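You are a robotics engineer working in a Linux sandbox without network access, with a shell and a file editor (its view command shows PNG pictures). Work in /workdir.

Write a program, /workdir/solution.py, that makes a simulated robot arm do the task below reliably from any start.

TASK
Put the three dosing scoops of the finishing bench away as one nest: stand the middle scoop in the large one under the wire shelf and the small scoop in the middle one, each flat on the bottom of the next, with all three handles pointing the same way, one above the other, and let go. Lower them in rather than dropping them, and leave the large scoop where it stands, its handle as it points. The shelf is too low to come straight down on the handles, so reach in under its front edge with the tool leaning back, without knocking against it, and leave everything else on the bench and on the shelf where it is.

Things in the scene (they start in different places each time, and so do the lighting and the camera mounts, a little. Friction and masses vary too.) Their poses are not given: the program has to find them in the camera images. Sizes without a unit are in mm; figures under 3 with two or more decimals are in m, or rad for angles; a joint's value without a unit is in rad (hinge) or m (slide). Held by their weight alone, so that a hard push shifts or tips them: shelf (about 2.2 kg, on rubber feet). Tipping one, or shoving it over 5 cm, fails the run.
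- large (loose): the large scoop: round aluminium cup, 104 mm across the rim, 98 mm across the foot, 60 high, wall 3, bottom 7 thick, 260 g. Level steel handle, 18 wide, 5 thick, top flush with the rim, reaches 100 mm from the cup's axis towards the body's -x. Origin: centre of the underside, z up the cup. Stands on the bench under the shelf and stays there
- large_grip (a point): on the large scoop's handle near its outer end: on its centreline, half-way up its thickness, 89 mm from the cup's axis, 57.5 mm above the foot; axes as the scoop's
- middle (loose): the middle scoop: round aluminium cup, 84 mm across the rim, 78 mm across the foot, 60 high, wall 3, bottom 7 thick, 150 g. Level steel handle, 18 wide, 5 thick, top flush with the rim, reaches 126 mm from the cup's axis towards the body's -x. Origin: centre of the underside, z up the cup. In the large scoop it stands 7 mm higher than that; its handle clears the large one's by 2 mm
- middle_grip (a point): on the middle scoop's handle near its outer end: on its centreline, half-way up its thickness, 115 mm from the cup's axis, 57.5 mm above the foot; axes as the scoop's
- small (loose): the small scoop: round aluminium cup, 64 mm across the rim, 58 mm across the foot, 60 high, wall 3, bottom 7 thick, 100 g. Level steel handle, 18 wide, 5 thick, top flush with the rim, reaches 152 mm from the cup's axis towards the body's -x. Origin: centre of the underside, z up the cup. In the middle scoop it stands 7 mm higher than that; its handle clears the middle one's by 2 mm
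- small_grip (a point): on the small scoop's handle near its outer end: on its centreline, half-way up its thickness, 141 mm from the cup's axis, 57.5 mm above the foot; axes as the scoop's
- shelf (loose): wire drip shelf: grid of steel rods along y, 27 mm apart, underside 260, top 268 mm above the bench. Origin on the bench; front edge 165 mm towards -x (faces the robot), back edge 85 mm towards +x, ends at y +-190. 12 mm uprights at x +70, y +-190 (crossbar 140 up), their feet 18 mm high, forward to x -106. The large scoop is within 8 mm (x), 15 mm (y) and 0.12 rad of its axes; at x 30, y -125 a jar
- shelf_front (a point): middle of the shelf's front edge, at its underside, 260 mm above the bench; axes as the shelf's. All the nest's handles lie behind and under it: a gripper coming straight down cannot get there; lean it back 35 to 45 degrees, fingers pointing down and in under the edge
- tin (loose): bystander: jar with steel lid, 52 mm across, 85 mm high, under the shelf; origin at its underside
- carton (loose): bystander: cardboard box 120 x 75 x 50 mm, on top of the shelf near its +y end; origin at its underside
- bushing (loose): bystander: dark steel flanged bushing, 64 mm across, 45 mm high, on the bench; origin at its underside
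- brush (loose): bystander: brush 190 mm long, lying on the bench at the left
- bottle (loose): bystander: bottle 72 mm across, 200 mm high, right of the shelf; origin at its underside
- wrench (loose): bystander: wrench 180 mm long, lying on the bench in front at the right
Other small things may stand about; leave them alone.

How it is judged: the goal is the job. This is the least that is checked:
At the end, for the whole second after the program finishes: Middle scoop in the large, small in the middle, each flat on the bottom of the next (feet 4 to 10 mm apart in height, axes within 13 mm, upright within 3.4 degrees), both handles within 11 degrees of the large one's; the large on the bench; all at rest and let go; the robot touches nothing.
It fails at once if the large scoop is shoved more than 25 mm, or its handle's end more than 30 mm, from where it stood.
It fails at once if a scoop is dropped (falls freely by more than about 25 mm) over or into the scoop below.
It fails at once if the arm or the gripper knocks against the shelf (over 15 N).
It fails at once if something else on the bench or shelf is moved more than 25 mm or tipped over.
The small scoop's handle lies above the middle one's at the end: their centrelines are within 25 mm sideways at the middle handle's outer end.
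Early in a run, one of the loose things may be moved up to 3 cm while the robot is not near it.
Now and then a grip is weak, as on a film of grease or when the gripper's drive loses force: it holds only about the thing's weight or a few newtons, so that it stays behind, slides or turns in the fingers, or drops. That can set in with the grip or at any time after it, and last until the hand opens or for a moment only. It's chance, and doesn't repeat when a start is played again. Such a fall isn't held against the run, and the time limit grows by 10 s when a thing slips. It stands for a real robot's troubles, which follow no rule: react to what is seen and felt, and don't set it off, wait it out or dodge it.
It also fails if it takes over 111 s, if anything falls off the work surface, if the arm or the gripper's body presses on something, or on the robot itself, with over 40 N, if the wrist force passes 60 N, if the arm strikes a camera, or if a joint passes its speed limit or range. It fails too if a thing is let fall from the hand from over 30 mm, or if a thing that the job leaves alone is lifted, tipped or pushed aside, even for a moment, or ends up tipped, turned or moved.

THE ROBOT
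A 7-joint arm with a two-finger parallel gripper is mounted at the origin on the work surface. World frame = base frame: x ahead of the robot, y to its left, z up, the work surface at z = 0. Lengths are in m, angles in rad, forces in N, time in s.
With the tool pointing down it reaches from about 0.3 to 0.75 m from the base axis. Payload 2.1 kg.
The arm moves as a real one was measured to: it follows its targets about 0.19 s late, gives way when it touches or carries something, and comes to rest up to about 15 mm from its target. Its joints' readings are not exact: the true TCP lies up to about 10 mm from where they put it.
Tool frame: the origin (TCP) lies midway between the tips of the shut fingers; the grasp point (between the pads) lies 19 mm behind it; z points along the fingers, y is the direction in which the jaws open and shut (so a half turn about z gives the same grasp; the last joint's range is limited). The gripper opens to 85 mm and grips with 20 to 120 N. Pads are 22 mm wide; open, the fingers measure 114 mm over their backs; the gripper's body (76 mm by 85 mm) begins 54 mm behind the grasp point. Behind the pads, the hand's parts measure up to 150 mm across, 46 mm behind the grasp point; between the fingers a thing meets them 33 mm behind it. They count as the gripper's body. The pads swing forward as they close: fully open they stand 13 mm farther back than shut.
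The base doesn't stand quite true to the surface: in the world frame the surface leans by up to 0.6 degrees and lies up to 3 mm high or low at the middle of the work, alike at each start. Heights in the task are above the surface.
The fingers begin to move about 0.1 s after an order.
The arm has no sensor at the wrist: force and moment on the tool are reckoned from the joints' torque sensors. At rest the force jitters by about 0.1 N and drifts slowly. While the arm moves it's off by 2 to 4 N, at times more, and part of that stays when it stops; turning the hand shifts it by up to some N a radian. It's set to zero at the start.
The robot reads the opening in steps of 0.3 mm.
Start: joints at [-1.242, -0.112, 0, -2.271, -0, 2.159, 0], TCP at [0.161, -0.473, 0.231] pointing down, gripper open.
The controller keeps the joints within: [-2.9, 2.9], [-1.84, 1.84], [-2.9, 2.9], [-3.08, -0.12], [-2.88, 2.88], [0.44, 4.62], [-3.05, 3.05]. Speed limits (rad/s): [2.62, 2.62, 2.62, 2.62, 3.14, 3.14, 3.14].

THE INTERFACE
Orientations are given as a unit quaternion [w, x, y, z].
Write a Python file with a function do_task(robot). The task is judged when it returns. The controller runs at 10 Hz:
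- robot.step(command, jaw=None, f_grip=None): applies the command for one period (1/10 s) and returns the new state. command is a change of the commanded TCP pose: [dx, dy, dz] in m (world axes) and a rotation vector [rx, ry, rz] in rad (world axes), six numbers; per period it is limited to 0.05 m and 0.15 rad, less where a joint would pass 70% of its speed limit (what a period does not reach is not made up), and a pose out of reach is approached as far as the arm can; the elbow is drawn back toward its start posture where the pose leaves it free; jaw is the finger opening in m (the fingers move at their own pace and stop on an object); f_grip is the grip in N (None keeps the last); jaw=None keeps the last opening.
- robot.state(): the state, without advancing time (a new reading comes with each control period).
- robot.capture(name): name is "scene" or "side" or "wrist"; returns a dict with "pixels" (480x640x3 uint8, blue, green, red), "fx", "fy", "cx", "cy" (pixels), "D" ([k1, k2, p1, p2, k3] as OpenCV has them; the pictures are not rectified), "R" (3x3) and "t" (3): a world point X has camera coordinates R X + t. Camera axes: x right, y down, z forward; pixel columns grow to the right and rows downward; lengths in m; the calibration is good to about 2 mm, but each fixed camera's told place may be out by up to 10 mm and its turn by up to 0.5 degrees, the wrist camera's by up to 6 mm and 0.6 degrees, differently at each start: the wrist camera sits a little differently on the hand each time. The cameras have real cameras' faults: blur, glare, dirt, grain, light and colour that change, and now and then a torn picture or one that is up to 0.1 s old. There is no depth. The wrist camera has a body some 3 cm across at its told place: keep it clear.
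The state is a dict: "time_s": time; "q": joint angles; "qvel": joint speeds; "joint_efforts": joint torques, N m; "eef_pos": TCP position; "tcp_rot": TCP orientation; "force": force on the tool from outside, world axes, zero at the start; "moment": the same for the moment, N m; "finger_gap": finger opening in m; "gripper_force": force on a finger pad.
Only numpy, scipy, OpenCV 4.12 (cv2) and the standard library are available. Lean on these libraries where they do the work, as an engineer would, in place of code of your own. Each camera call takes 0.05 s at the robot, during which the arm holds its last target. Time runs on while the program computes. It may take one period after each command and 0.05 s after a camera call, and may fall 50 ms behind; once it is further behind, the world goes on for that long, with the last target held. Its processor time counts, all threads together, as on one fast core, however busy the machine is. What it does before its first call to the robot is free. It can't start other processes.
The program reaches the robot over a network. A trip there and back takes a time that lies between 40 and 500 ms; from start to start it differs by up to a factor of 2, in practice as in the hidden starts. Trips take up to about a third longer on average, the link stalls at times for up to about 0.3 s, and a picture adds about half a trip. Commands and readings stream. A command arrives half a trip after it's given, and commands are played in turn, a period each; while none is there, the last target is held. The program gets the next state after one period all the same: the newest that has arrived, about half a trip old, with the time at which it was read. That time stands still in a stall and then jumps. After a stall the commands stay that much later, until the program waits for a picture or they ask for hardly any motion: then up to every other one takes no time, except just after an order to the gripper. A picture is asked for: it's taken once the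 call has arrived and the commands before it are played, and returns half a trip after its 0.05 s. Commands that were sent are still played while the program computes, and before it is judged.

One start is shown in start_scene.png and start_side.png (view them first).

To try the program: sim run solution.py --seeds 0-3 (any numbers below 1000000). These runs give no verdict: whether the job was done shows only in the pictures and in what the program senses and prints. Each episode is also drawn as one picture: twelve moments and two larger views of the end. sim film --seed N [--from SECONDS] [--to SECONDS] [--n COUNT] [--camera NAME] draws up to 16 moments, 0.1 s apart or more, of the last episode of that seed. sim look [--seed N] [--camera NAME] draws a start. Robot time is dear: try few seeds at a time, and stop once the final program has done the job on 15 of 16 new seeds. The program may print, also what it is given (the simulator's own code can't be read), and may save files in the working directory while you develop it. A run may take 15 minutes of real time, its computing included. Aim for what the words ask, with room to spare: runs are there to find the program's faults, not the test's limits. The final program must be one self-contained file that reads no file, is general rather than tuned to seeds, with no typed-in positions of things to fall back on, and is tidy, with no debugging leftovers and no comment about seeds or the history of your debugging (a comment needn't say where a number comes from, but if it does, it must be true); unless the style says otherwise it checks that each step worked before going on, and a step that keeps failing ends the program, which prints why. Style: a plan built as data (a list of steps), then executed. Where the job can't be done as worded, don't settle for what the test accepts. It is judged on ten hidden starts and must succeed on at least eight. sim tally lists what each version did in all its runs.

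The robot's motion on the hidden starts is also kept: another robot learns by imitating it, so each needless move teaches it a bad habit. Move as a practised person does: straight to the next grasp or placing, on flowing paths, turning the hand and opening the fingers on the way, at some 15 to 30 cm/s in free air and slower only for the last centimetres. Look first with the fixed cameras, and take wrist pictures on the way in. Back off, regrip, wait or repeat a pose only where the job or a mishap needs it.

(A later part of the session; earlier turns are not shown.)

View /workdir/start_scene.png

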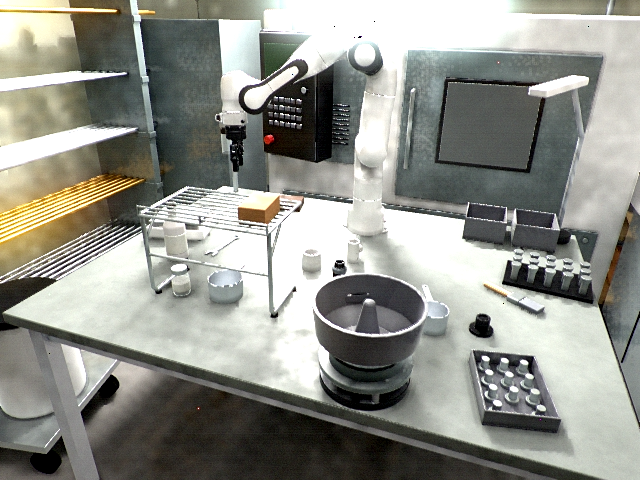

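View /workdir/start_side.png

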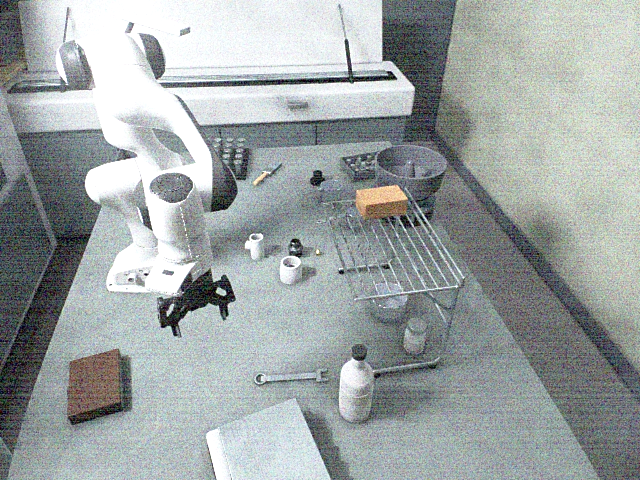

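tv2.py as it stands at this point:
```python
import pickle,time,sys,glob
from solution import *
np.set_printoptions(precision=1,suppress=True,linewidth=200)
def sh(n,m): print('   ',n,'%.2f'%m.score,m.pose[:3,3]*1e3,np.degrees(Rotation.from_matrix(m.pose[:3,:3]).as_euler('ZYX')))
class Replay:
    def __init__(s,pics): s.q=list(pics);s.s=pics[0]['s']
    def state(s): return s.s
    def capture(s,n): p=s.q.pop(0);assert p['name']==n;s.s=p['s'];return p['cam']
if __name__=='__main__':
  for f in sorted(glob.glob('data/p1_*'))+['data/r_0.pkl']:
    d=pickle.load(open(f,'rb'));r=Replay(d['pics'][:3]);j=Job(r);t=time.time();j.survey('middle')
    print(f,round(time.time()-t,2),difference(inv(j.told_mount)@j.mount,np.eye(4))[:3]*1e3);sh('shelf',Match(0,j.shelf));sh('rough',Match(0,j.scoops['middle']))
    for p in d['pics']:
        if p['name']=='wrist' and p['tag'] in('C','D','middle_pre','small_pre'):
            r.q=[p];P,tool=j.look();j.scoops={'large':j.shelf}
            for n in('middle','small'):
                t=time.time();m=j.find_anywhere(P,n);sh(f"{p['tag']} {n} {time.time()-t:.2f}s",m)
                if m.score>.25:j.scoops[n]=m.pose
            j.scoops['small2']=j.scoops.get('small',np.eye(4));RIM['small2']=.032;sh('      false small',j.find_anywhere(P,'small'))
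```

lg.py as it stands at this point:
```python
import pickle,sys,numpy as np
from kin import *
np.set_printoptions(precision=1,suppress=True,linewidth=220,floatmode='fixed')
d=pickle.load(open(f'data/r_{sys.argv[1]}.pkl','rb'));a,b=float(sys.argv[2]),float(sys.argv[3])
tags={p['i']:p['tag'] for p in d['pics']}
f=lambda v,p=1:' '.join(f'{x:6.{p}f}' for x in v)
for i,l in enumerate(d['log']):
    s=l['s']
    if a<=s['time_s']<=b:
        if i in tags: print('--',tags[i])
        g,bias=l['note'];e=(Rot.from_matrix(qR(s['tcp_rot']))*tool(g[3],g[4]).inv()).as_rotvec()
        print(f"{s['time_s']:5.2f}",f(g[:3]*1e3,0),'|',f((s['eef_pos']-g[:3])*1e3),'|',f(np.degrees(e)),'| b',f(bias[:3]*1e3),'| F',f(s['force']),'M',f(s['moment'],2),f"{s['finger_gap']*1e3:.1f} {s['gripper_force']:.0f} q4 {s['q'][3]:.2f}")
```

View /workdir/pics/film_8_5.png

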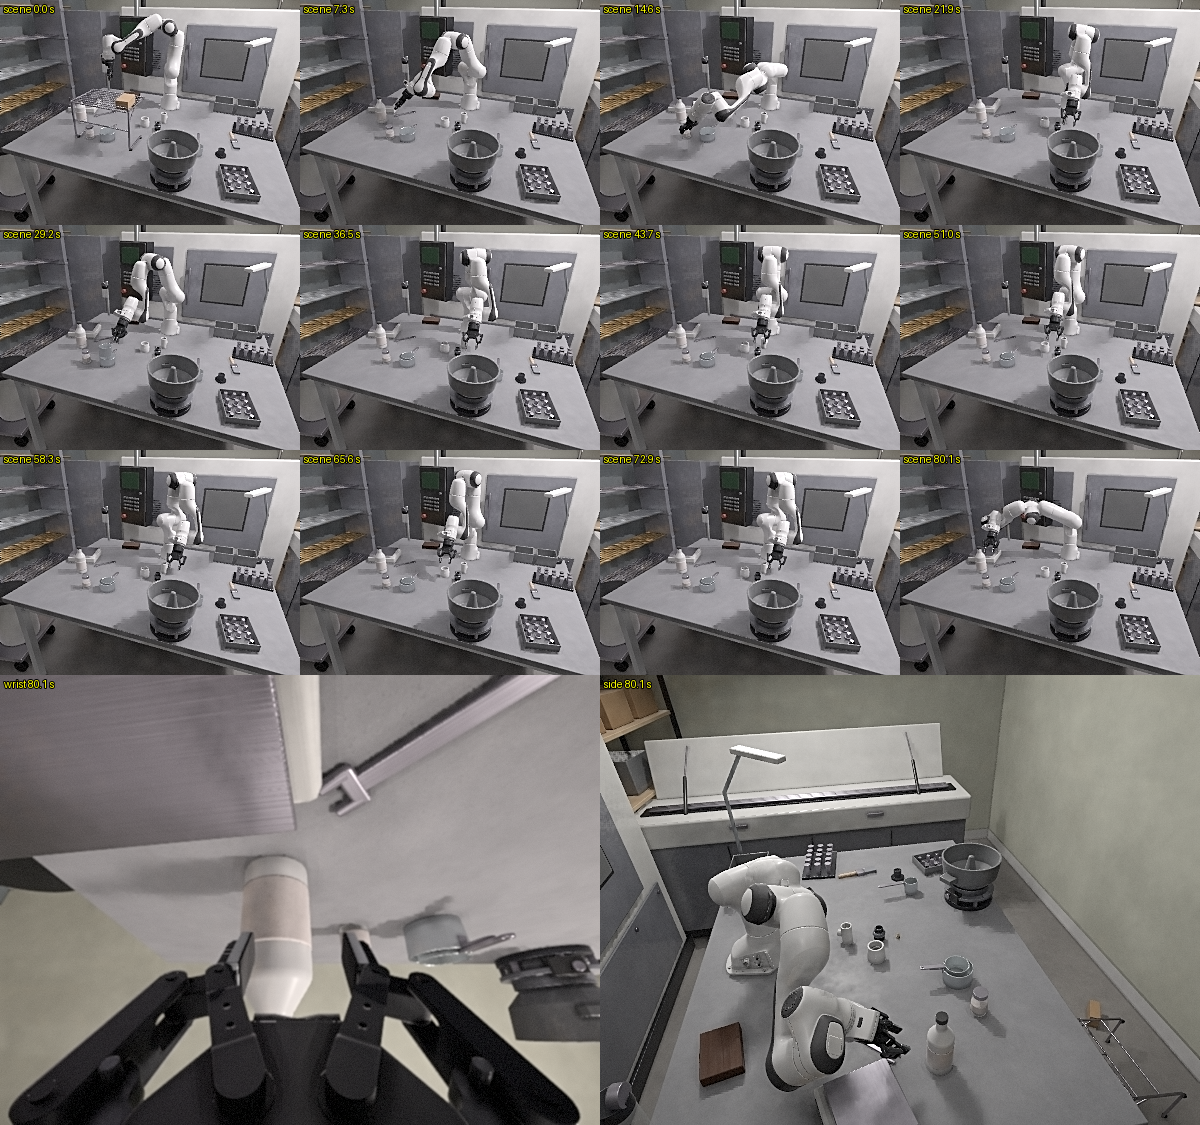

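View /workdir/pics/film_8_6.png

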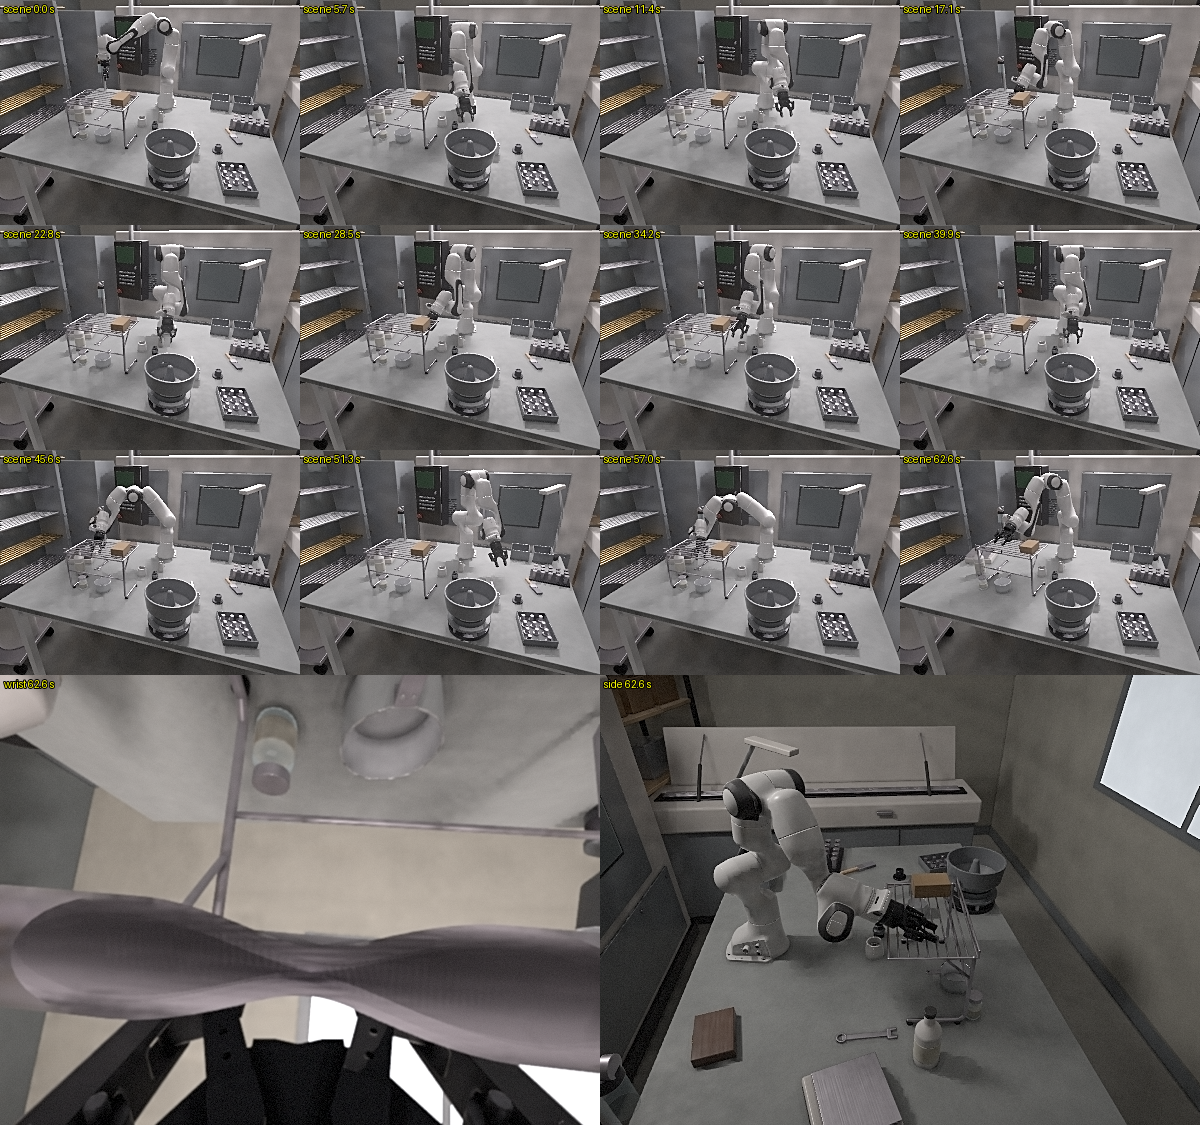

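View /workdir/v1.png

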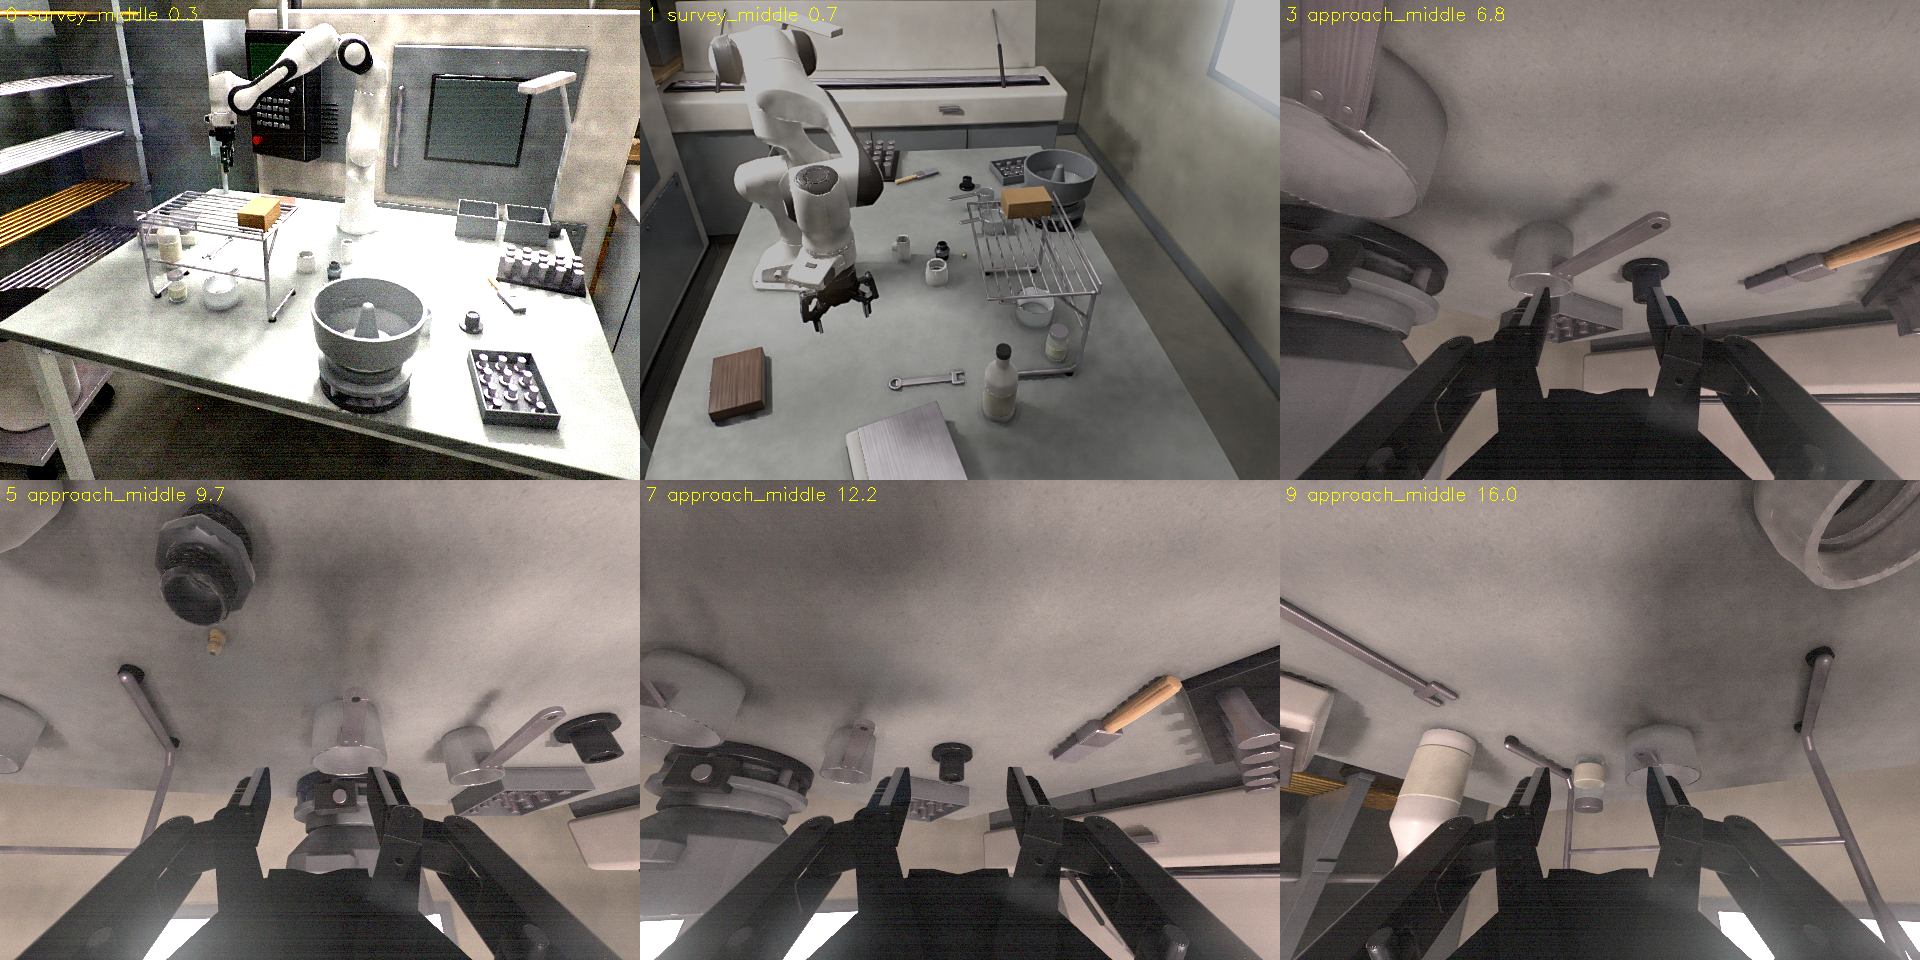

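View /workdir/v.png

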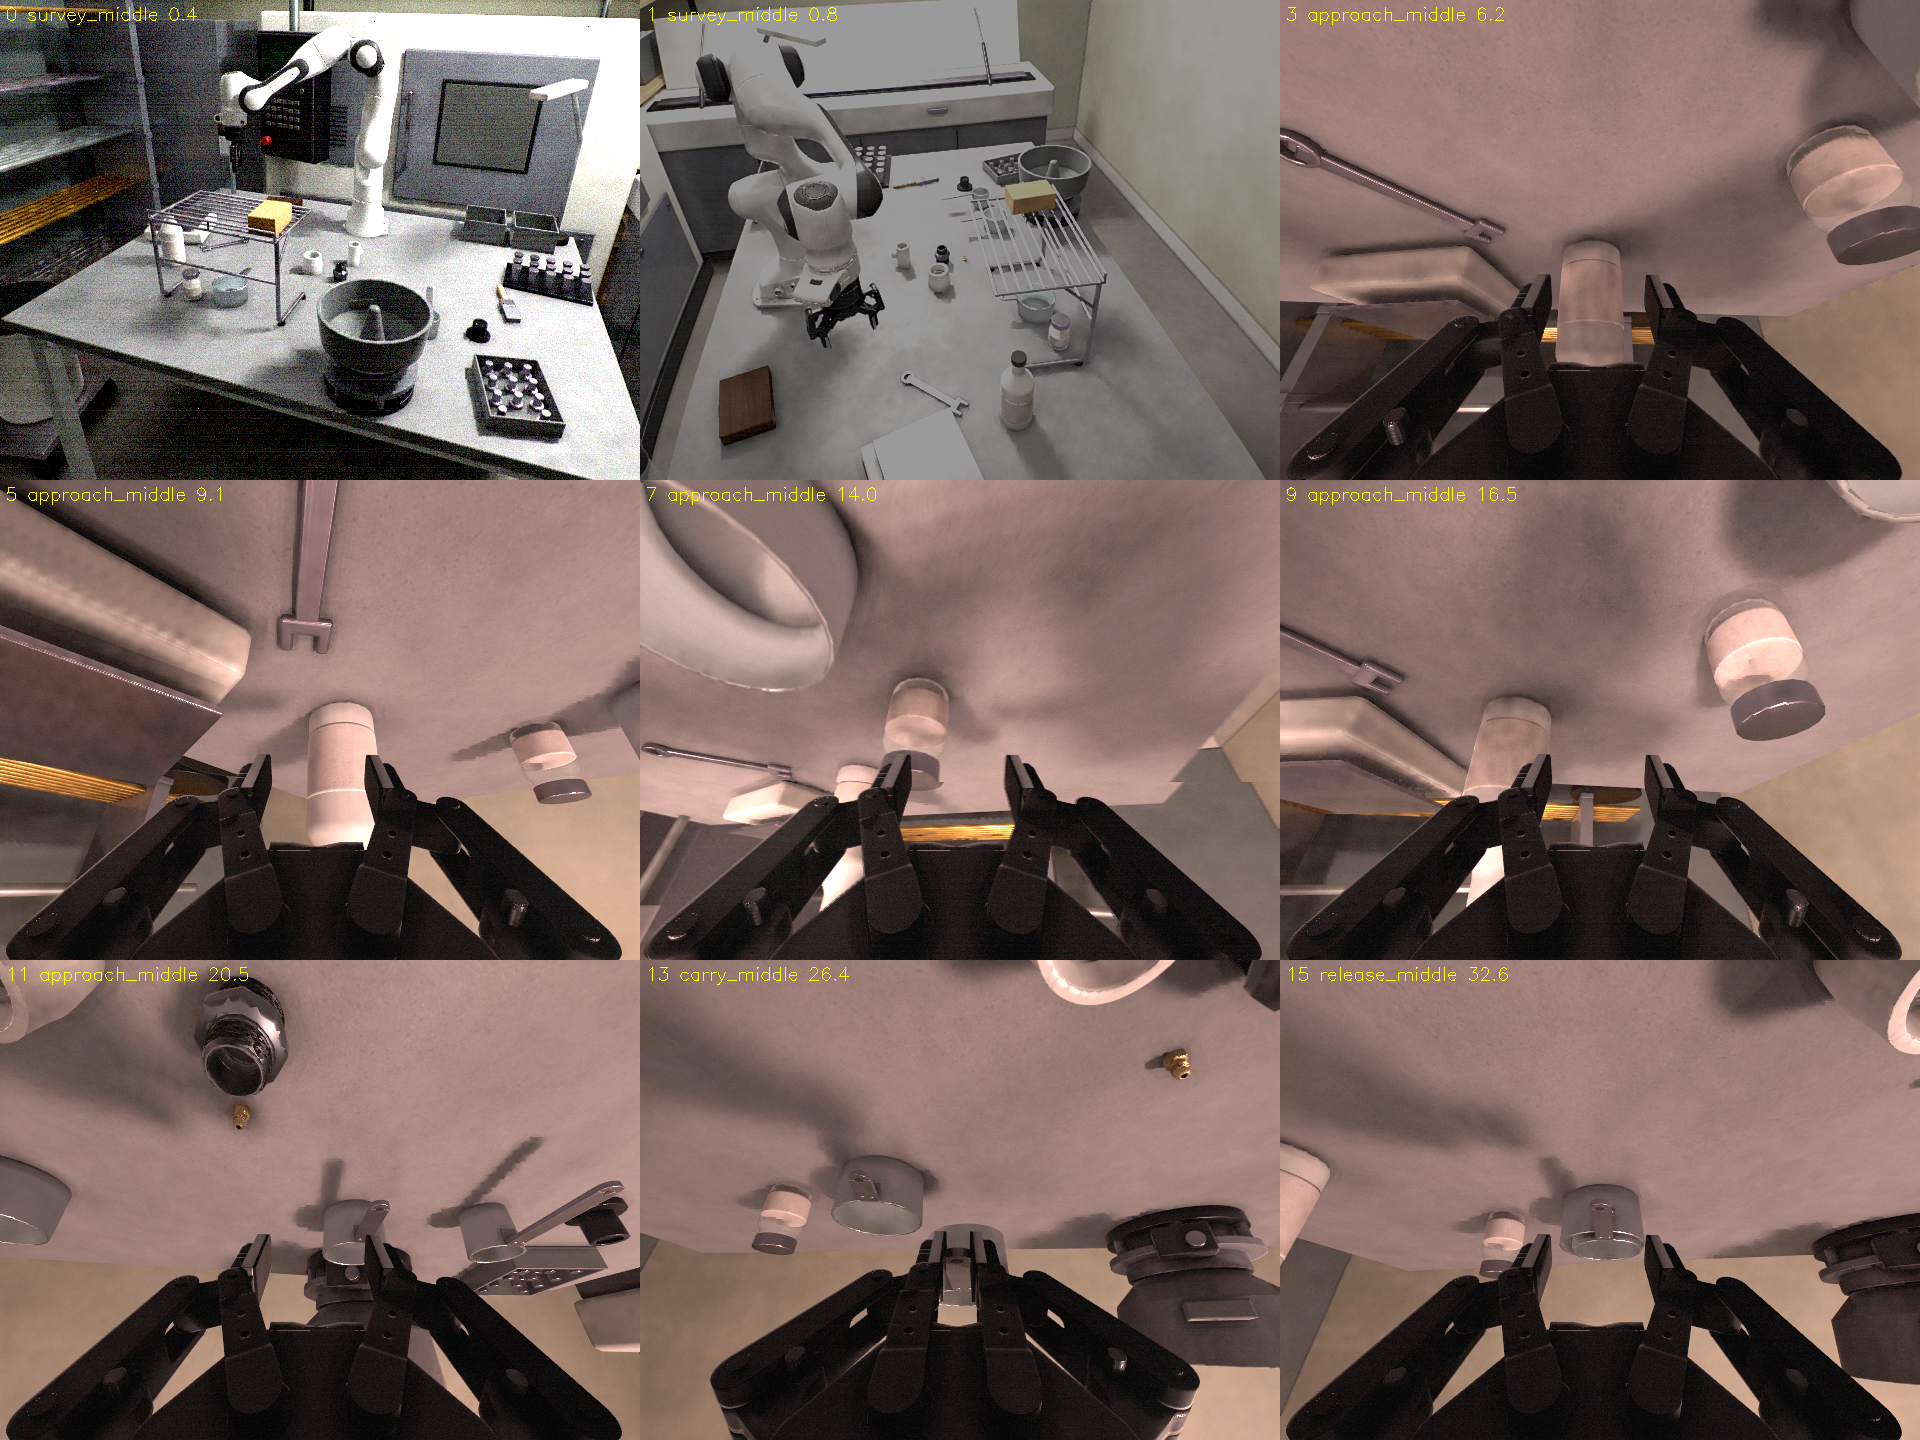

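```bash
cd /workdir; cat > tv4.py <<'E'
from tv2 import *
ims=[]
for n,ks in((1,(5,7,9)),(2,(12,13,14,15))):
    d=pickle.load(open(f'data/r_{n}.pkl','rb'));r=Replay(d['pics'][:3]);j=Job(r);j.survey('middle');print(difference(inv(j.told_mount)@j.mount,np.eye(4))[:3]*1e3)
    for k in ks:
        p=d['pics'][k];r.q=[p];P,tool=j.look();j.scoops={'large':j.shelf};c=p['cam']['pixels']
        print(k,c[:200].mean(),np.std(np.diff(c[100:150,250:400].astype(float),axis=1),axis=(0,1))/1.41)
        for nm in('middle','small'): sh(nm,j.find_anywhere(P,nm))
        x0=130 if k==7 else 240;y0=170 if k<15 else 200
        a=cv2.convertScaleAbs(c[y0:y0+170,x0:x0+200],alpha=125/c[:200].mean());m=P.maps().max(0)[y0:y0+170,x0:x0+200]
        ims.append(np.hstack([a,cv2.cvtColor(cv2.convertScaleAbs(np.maximum(m,0),alpha=350),cv2.COLOR_GRAY2BGR)]))
ims.append(ims[0]*0)
cv2.imwrite('v.png',cv2.resize(np.vstack([np.hstack(ims[i:i+2]) for i in range(0,8,2)]),None,fx=2.4,fy=2.4,interpolation=cv2.INTER_CUBIC))
E
python3 tv4.py; python3 lg.py 2 21.9 31
```

View /workdir/v.png

```text
[ 1.1 -1.3 -6.5]
5 117.682546875 [3.7 4.2 3.7]
    middle 0.25 [618.9 344.5  -1.7] [20.4  0.5 -0. ]
    small 0.33 [604.8 321.8   7.8] [18.  -0.3  0.1]
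7 117.430875 [2.9 3.3 2.9]
    middle 0.23 [650.4 334.3 -10.4] [69.4  0.7  3.6]
    small 0.21 [604.5 325.    6. ] [68.9  0.3  2.3]
9 115.4143203125 [2.8 3.4 2.9]
    middle 0.32 [ 537.9 -612.3  -11.4] [-8.3  2.7  6.2]
    small 0.32 [ 741.5 -438.8  -15.4] [-12.5   0.3  -0. ]
[-3.1 -0.9  0.5]
12 60.054278645833335 [1.  1.1 1.1]
    middle 0.41 [641.9 156.8   2.8] [ 6.1 -0.8  1.1]
    small 0.43 [605.4 330.1   5.7] [ 7.1 -0.5  1.2]
13 64.09652083333333 [0.9 0.9 0.9]
    middle 0.19 [ 697.8 -396.2    0.6] [-37.6   1.2  -0.9]
    small 0.23 [ 752.8 -453.5   -3.8] [-31.3  -1.1   0.3]
14 60.336658854166664 [0.9 0.9 0.9]
    middle 0.18 [ 675.  -408.     8.7] [-29.9   0.7  -0.5]
    small 0.25 [ 731.5 -426.9    7.7] [-25.7  -0.5   1.2]
15 56.41990364583334 [0.9 1.  1. ]
    middle 0.32 [ 664.7 -402.2   13.7] [-29.7  -0.1   0.7]
    small 0.25 [ 714.9 -414.7   -8.5] [-4.4  0.6 -0.5]
-- approach_middle
22.03    512    132    104 |    0.9  -10.2   -0.6 |    1.0    0.3   -0.3 | b   -2.7    4.7    5.5 | F   -3.0   -3.0   -2.3 M  -1.35   2.06   0.26 54.9 0 q4 -2.80
22.11    513    133    101 |   -0.6  -11.5    2.7 |    1.0    0.4   -0.4 | b   -2.8    5.3    5.6 | F   -3.3   -2.6   -2.2 M  -1.21   2.13   0.34 54.9 0 q4 -2.80
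22.23    516    136     95 |   -3.4  -13.2    8.3 |    1.0    0.4   -0.6 | b   -2.9    6.3    5.8 | F   -3.1   -2.0   -3.0 M  -1.19   2.11   0.34 54.9 0 q4 -2.80
22.34    519    139     88 |   -6.1  -16.1   14.9 |    1.1    0.5   -0.9 | b   -3.1    7.2    6.0 | F   -3.9   -2.5   -1.1 M  -1.23   2.02   0.29 54.9 0 q4 -2.80
22.42    523    141     79 |   -6.5  -20.4   20.3 |    1.2    0.4   -1.3 | b   -3.2    8.0    6.3 | F   -4.3   -2.4   -0.6 M  -1.01   2.22   0.48 54.9 0 q4 -2.79
22.53    526    143     72 |   -3.4  -26.5   18.9 |    0.6    0.2   -1.6 | b   -3.5    8.8    6.5 | F   -4.9   -3.1   -2.1 M  -1.25   2.65   0.59 54.9 0 q4 -2.77
22.64    529    145     66 |   -1.2  -26.0   14.4 |    0.2    0.2   -1.5 | b   -3.7    9.3    6.6 | F   -2.8   -2.7   -1.5 M  -0.99   1.93   0.27 54.9 0 q4 -2.74
22.73    531    145     61 |   -0.5  -22.4   10.2 |    0.1    0.2   -1.2 | b   -3.8    9.7    6.7 | F   -3.5   -2.8   -2.1 M  -1.23   2.24   0.38 54.9 0 q4 -2.72
22.82    533    145     58 |   -0.1  -19.0    6.6 |    0.1    0.2   -1.0 | b   -3.9   10.0    6.7 | F   -3.4   -3.2   -3.1 M  -1.54   2.30   0.31 54.9 0 q4 -2.71
22.93    534    145     56 |    0.4  -16.7    3.9 |    0.2    0.1   -0.7 | b   -4.0   10.4    6.8 | F   -4.0   -4.0   -2.0 M  -1.63   2.33   0.31 54.9 0 q4 -2.69
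23.02    534    145     56 |    0.8  -16.1    2.7 |    0.3    0.1   -0.7 | b   -4.1   10.9    6.7 | F   -3.7   -2.9   -1.9 M  -1.25   2.23   0.38 54.9 0 q4 -2.69
23.14    535    145     55 |    1.9  -15.6    0.8 |    0.7    0.2   -0.8 | b   -4.2   12.0    6.7 | F   -3.8   -4.1   -2.6 M  -1.75   2.33   0.29 54.9 0 q4 -2.68
23.23    535    145     55 |    2.3  -15.2   -0.5 |    0.9    0.3   -0.9 | b   -4.4   13.3    6.7 | F   -3.6   -3.6   -1.1 M  -1.35   2.10   0.29 54.9 0 q4 -2.68
23.33    535    145     55 |    2.3  -14.4   -1.5 |    1.2    0.4   -1.0 | b   -4.4   13.3    6.7 | F   -3.9   -3.2   -1.4 M  -1.30   2.26   0.41 54.9 0 q4 -2.68
23.43    535    145     55 |    1.8  -13.8   -2.5 |    1.3    0.6   -0.9 | b   -4.4   13.3    6.7 | F   -3.4   -3.2   -1.5 M  -1.27   2.10   0.33 54.9 0 q4 -2.68
23.54    535    145     55 |    1.1  -13.3   -3.6 |    1.3    0.7   -0.9 | b   -4.4   13.3    6.7 | F   -3.5   -3.8   -2.3 M  -1.58   2.18   0.30 50.2 0 q4 -2.68
23.64    535    145     55 |    0.5  -12.4   -4.4 |    1.2    0.7   -0.8 | b   -4.4   13.3    6.7 | F   -3.3   -3.6   -1.9 M  -1.52   2.10   0.28 35.6 0 q4 -2.68
23.74    535    145     55 |   -0.2  -11.7   -5.3 |    1.2    0.8   -0.8 | b   -4.4   13.3    6.7 | F   -3.7   -4.1   -1.8 M  -1.68   2.20   0.29 20.4 0 q4 -2.68
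23.82    535    145     55 |   -0.2  -11.1   -5.5 |    1.2    0.8   -0.8 | b   -4.4   13.3    6.7 | F   -3.6   -5.1   -0.9 M  -2.02   1.90   0.05 13.8 97 q4 -2.68
23.93    535    145     59 |   -0.0  -11.3   -9.5 |    1.2    0.8   -0.8 | b   -4.4   13.3    6.7 | F   -3.8   -4.5   -0.9 M  -1.78   1.97   0.23 13.8 97 q4 -2.68
24.04    535    145     66 |    0.2  -11.4  -16.4 |    1.2    1.0   -0.8 | b   -4.4   14.4    7.3 | F   -4.0   -4.4   -0.9 M  -1.79   2.03   0.24 13.8 97 q4 -2.68
24.14    535    145     77 |    0.3  -11.4  -27.3 |    1.1    1.4   -0.8 | b   -4.4   15.5    7.8 | F   -4.3   -4.7   -0.9 M  -1.87   2.12   0.27 13.8 97 q4 -2.68
24.22    534    145     91 |    0.6  -11.1  -41.2 |    1.1    1.9   -0.7 | b   -4.4   16.7    8.4 | F   -4.1   -4.2   -3.3 M  -1.75   2.38   0.34 13.8 97 q4 -2.68
24.31    534    143    107 |    3.4   -8.7  -49.7 |    1.1    1.9   -0.8 | b   -4.5   17.8    8.9 | F   -4.1   -2.5   -7.0 M  -1.61   3.22   0.49 13.8 97 q4 -2.68
24.44    533    136    119 |    7.9   -2.0  -41.0 |    1.1    1.2   -0.7 | b   -4.7   18.7    8.9 | F   -3.5   -3.3   -7.0 M  -1.90   3.07   0.34 13.8 97 q4 -2.70
24.53    531    123    128 |   11.0   11.9  -31.0 |    1.1    0.7   -0.3 | b   -4.8   18.9    8.9 | F   -3.0   -2.9   -5.9 M  -1.86   2.85   0.29 13.8 98 q4 -2.71
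24.62    528    106    133 |   13.4   30.2  -18.2 |    1.1    0.1    0.4 | b   -4.9   18.9    8.9 | F   -3.6   -2.1   -4.6 M  -1.62   2.91   0.45 13.8 98 q4 -2.73
24.74    524     84    135 |   14.1   46.7   -4.8 |    1.1   -0.5    1.1 | b   -4.9   18.9    8.9 | F   -2.8   -1.7   -4.2 M  -1.54   2.62   0.30 13.8 98 q4 -2.75
24.84    520     59    134 |   14.6   56.4    0.1 |    0.9   -0.6    1.2 | b   -4.9   18.9    8.9 | F   -3.0   -1.4   -3.7 M  -1.21   2.57   0.33 13.8 98 q4 -2.78
24.92    516     35    134 |   15.6   66.2    0.2 |    0.5   -0.3    1.7 | b   -5.0   18.9    8.8 | F   -3.8   -0.3   -4.5 M  -1.01   2.95   0.61 13.8 98 q4 -2.80
25.03    512     10    134 |   14.7   60.9   -1.2 |    0.0   -0.3    1.8 | b   -5.0   18.9    8.8 | F   -2.7   -1.6   -4.0 M  -1.04   2.57   0.28 13.8 98 q4 -2.83
25.13    509    -14    134 |   13.4   57.6   -2.5 |    0.1   -0.2    1.6 | b   -5.1   18.9    8.8 | F   -3.8   -2.9   -4.3 M  -1.31   2.91   0.31 13.8 98 q4 -2.85
25.24    507    -39    134 |   10.6   53.2   -2.7 |    0.2   -0.1    1.4 | b   -5.1   18.9    8.8 | F   -4.3   -2.1   -4.5 M  -1.03   3.08   0.48 13.8 98 q4 -2.87
25.32    506    -63    133 |    8.6   59.0   -2.0 |    0.3   -0.1    1.5 | b   -5.1   18.9    8.8 | F   -4.5   -2.2   -4.6 M  -1.12   3.15   0.48 13.8 98 q4 -2.87
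25.44    506    -87    133 |    4.2   53.5   -1.2 |    0.5   -0.1    1.4 | b   -5.1   18.9    8.8 | F   -2.6   -2.6   -4.3 M  -1.17   2.64   0.17 13.8 98 q4 -2.88
25.53    506   -107    133 |    0.4   53.6   -0.8 |    0.7   -0.1    1.3 | b   -5.1   18.9    8.8 | F   -4.3   -1.7   -4.5 M  -0.91   2.90   0.37 13.8 97 q4 -2.88
25.65    506   -121    133 |    0.1   43.1    1.1 |    0.8   -0.2    1.0 | b   -5.1   18.9    8.9 | F   -3.7   -2.0   -4.5 M  -1.07   2.88   0.31 13.8 98 q4 -2.85
25.73    505   -131    133 |    1.6   35.8    2.4 |    0.7   -0.3    0.8 | b   -5.1   18.9    8.8 | F   -3.5   -1.6   -4.4 M  -0.95   2.94   0.41 13.8 98 q4 -2.83
25.83    505   -135    133 |    2.1   16.3    2.8 |    0.4   -0.3    0.2 | b   -5.1   18.9    8.8 | F   -3.6   -1.5   -3.3 M  -0.45   2.81   0.46 13.8 98 q4 -2.80
25.93    505   -136    133 |    1.0    0.5    2.4 |    0.3   -0.2   -0.4 | b   -5.1   18.9    8.8 | F   -3.2   -2.3   -3.2 M  -0.57   2.58   0.24 13.8 97 q4 -2.78
-- carry_middle
26.52    506   -149    134 |    1.8   11.0   -0.2 |    1.0   -0.1    0.8 | b   -5.1   18.9    8.8 | F   -3.0   -2.2   -4.3 M  -1.01   2.72   0.22 13.8 97 q4 -2.76
26.57    507   -154    133 |    1.0   15.9    0.6 |    1.0   -0.1    1.1 | b   -5.3   18.2    8.9 | F   -2.9   -2.5   -4.1 M  -1.11   2.67   0.14 13.8 97 q4 -2.76
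26.73    508   -162    132 |   -0.1   23.5    2.0 |    1.0   -0.1    1.4 | b   -5.6   17.4    8.9 | F   -3.4   -2.3   -4.1 M  -1.01   2.79   0.25 13.8 97 q4 -2.76
26.83    510   -172    130 |   -1.4   30.4    3.9 |    1.0   -0.2    1.6 | b   -5.8   16.7    9.0 | F   -4.3   -0.2   -4.9 M  -0.91   3.11   0.53 13.8 98 q4 -2.76
26.88    511   -185    128 |   -2.5   38.6    6.0 |    1.1   -0.3    2.0 | b   -6.0   16.3    9.0 | F   -4.2    0.7   -4.1 M  -0.45   3.05   0.73 13.8 98 q4 -2.75
27.03    513   -198    126 |   -1.8   24.5    6.3 |    0.8   -0.4    1.2 | b   -6.1   16.3    9.0 | F   -3.2   -2.0   -4.0 M  -0.83   2.76   0.24 13.8 97 q4 -2.70
27.11    515   -211    124 |   -2.7   24.0    6.3 |    0.7   -0.4    1.1 | b   -6.1   16.3    9.0 | F   -2.5   -1.6   -3.8 M  -0.63   2.52   0.17 13.8 97 q4 -2.68
27.23    516   -222    122 |   -2.6   17.8    4.9 |    0.7   -0.3    0.8 | b   -6.1   16.3    9.0 | F   -5.1   -1.8   -3.9 M  -0.64   3.32   0.53 13.8 97 q4 -2.65
27.28    517   -230    121 |   -2.6   19.1    5.0 |    0.8   -0.4    0.8 | b   -6.1   16.3    9.0 | F   -4.2   -1.6   -4.2 M  -0.65   3.08   0.40 13.8 97 q4 -2.63
27.42    518   -235    120 |   -0.4   11.0    3.8 |    1.0   -0.5    0.5 | b   -6.1   16.3    9.0 | F   -3.6   -1.0   -4.7 M  -0.53   2.97   0.44 13.8 97 q4 -2.60
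27.45    518   -237    120 |   -0.2   10.2    3.7 |    1.0   -0.4    0.4 | b   -6.1   16.3    8.9 | F   -2.9   -1.5   -4.8 M  -0.67   2.80   0.25 13.8 97 q4 -2.59
27.45    518   -238    120 |   -0.3   10.8    3.8 |    1.0   -0.4    0.5 | b   -6.1   16.3    8.9 | F   -2.9   -1.5   -4.8 M  -0.67   2.80   0.25 13.8 97 q4 -2.59
-- line_up_middle
28.26    522   -243    123 |   -2.0    1.5   -1.1 |    1.4    0.0    0.1 | b   -6.1   16.3    8.8 | F   -3.1   -2.1   -5.3 M  -0.97   2.90   0.16 13.8 97 q4 -2.56
28.35    524   -243    123 |   -4.3    1.0   -1.2 |    1.4    0.5    0.1 | b   -6.1   16.2    8.9 | F   -3.0   -2.0   -5.2 M  -0.93   2.87   0.16 13.8 97 q4 -2.56
28.43    527   -242    123 |   -7.7    0.4   -1.2 |    1.5    1.1    0.2 | b   -6.0   16.0    9.1 | F   -3.0   -2.0   -4.7 M  -0.91   2.84   0.16 13.8 97 q4 -2.56
28.50    532   -241    123 |  -12.0   -0.5   -1.1 |    1.7    1.9    0.2 | b   -5.9   15.8    9.2 | F   -3.1   -1.8   -4.6 M  -0.84   2.82   0.19 13.8 97 q4 -2.56
28.66    536   -240    123 |  -13.9   -3.3    0.0 |    2.2    2.2   -0.1 | b   -5.8   15.6    9.3 | F   -4.7   -1.7   -4.2 M  -0.65   3.10   0.38 13.8 98 q4 -2.55
28.76    540   -239    121 |  -11.2   -5.2    1.7 |    2.3    2.1   -0.2 | b   -5.8   15.7    9.4 | F   -4.0   -1.8   -4.3 M  -0.70   3.03   0.32 13.8 97 q4 -2.54
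28.85    542   -238    117 |   -6.4   -5.2    4.6 |    2.5    1.4   -0.2 | b   -5.8   15.8    9.4 | F   -3.9   -2.7   -4.6 M  -1.03   3.16   0.21 13.8 97 q4 -2.53
28.95    542   -238    112 |   -0.4   -4.3    8.4 |    2.6    0.4   -0.2 | b   -5.8   15.9    9.4 | F   -4.0   -2.8   -5.3 M  -1.17   3.29   0.20 13.8 97 q4 -2.53
29.06    541   -237    106 |    4.4   -3.5   12.6 |    2.6   -0.7   -0.2 | b   -5.9   16.0    9.4 | F   -3.7   -2.3   -4.1 M  -0.94   3.05   0.20 13.8 97 q4 -2.52
29.12    540   -236     99 |    6.4   -4.5   17.7 |    2.4   -1.5   -0.2 | b   -6.0   16.1    9.4 | F   -4.0   -0.9   -4.8 M  -0.65   3.23   0.47 13.8 97 q4 -2.52
29.24    538   -235     92 |    6.8   -7.6   19.7 |    2.1   -1.9   -0.4 | b   -6.4   16.2    9.4 | F   -2.8   -1.3   -3.5 M  -0.44   2.67   0.24 13.8 97 q4 -2.53
29.30    536   -235     85 |    7.1   -9.0   23.6 |    1.8   -2.3   -0.5 | b   -6.5   16.6    9.5 | F   -3.2   -1.5   -3.7 M  -0.47   2.76   0.26 13.8 97 q4 -2.53
29.45    535   -234     79 |    4.8   -8.4   21.7 |    1.3   -2.0   -0.5 | b   -6.6   16.8    9.5 | F   -3.0   -1.7   -4.4 M  -0.67   2.79   0.17 13.8 97 q4 -2.54
29.56    534   -233     73 |    4.0   -7.4   21.3 |    0.9   -1.8   -0.4 | b   -6.6   17.1    9.5 | F   -4.1   -2.2   -2.6 M  -0.72   2.62   0.16 13.8 97 q4 -2.55
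29.64    533   -233     68 |    4.1   -7.4   22.8 |    0.6   -1.8   -0.4 | b   -6.6   17.3    9.5 | F   -4.7   -2.4   -1.2 M  -0.80   2.26   0.12 13.8 97 q4 -2.55
29.76    533   -233     64 |    4.1   -7.5   22.7 |    0.2   -1.7   -0.5 | b   -6.5   17.6    9.5 | F   -6.1   -2.5   -0.3 M  -0.91   2.38   0.30 13.8 96 q4 -2.55
29.85    532   -233     61 |    4.3   -7.5   22.8 |   -0.0   -1.6   -0.5 | b   -6.5   17.9    9.6 | F   -5.7   -2.6    0.5 M  -0.75   2.13   0.30 13.8 96 q4 -2.55
29.96    532   -233     59 |    4.0   -7.4   20.8 |   -0.2   -1.3   -0.5 | b   -6.5   18.3    9.6 | F   -3.4   -2.6    0.5 M  -0.88   1.33  -0.11 13.8 95 q4 -2.55
30.04    532   -233     57 |    3.7   -7.3   19.8 |   -0.2   -1.3   -0.5 | b   -6.6   18.8    9.7 | F   -4.2   -1.5    0.9 M  -0.54   1.45   0.11 13.8 95 q4 -2.55
30.16    532   -233     56 |    3.3   -7.0   18.0 |   -0.2   -1.3   -0.4 | b   -6.7   19.2    9.8 | F   -2.8   -2.2   -0.6 M  -0.94   1.44   0.08 13.8 95 q4 -2.55
30.26    532   -233     55 |    1.8   -5.7   13.7 |   -0.1   -0.9   -0.3 | b   -6.8   19.6    9.8 | F   -3.4   -1.1   -4.1 M  -0.28   2.93   0.32 13.8 98 q4 -2.55
30.36    532   -233     53 |    0.1   -3.9    8.5 |    0.2   -0.5   -0.2 | b   -6.9   20.0    9.9 | F   -2.9   -1.6   -4.8 M  -0.61   2.79   0.13 13.8 98 q4 -2.55
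30.44    532   -233     52 |   -0.8   -2.7    6.1 |    0.3   -0.3   -0.1 | b   -6.9   20.0    9.9 | F   -2.7   -2.1   -3.5 M  -0.65   2.50   0.10 13.8 98 q4 -2.55
30.54    532   -233     52 |   -1.0   -2.0    4.8 |    0.4   -0.2   -0.1 | b   -6.8   20.0    9.9 | F   -2.7   -1.8   -3.7 M  -0.60   2.54   0.12 13.8 98 q4 -2.55
30.62    532   -233     51 |   -0.9   -2.0    4.4 |    0.4   -0.2   -0.1 | b   -6.8   20.0    9.9 | F   -3.1   -2.1   -3.4 M  -0.64   2.59   0.12 13.8 98 q4 -2.55
30.70    532   -233     51 |   -0.7   -2.1    4.1 |    0.4   -0.2   -0.1 | b   -6.8   20.0    9.9 | F   -3.3   -1.7   -3.7 M  -0.59   2.71   0.22 13.8 98 q4 -2.55
30.86    532   -235     55 |    0.6   -0.0    0.1 |    0.4   -0.2    0.0 | b   -6.8   20.0    9.9 | F   -3.4   -1.9   -4.2 M  -0.69   2.84   0.23 13.8 98 q4 -2.55
30.95    532   -235     55 |    1.2    0.0    0.6 |    0.4   -0.2    0.1 | b   -6.8   20.0    9.9 | F   -3.2   -1.6   -5.5 M  -0.81   2.94   0.24 13.8 98 q4 -2.55
```

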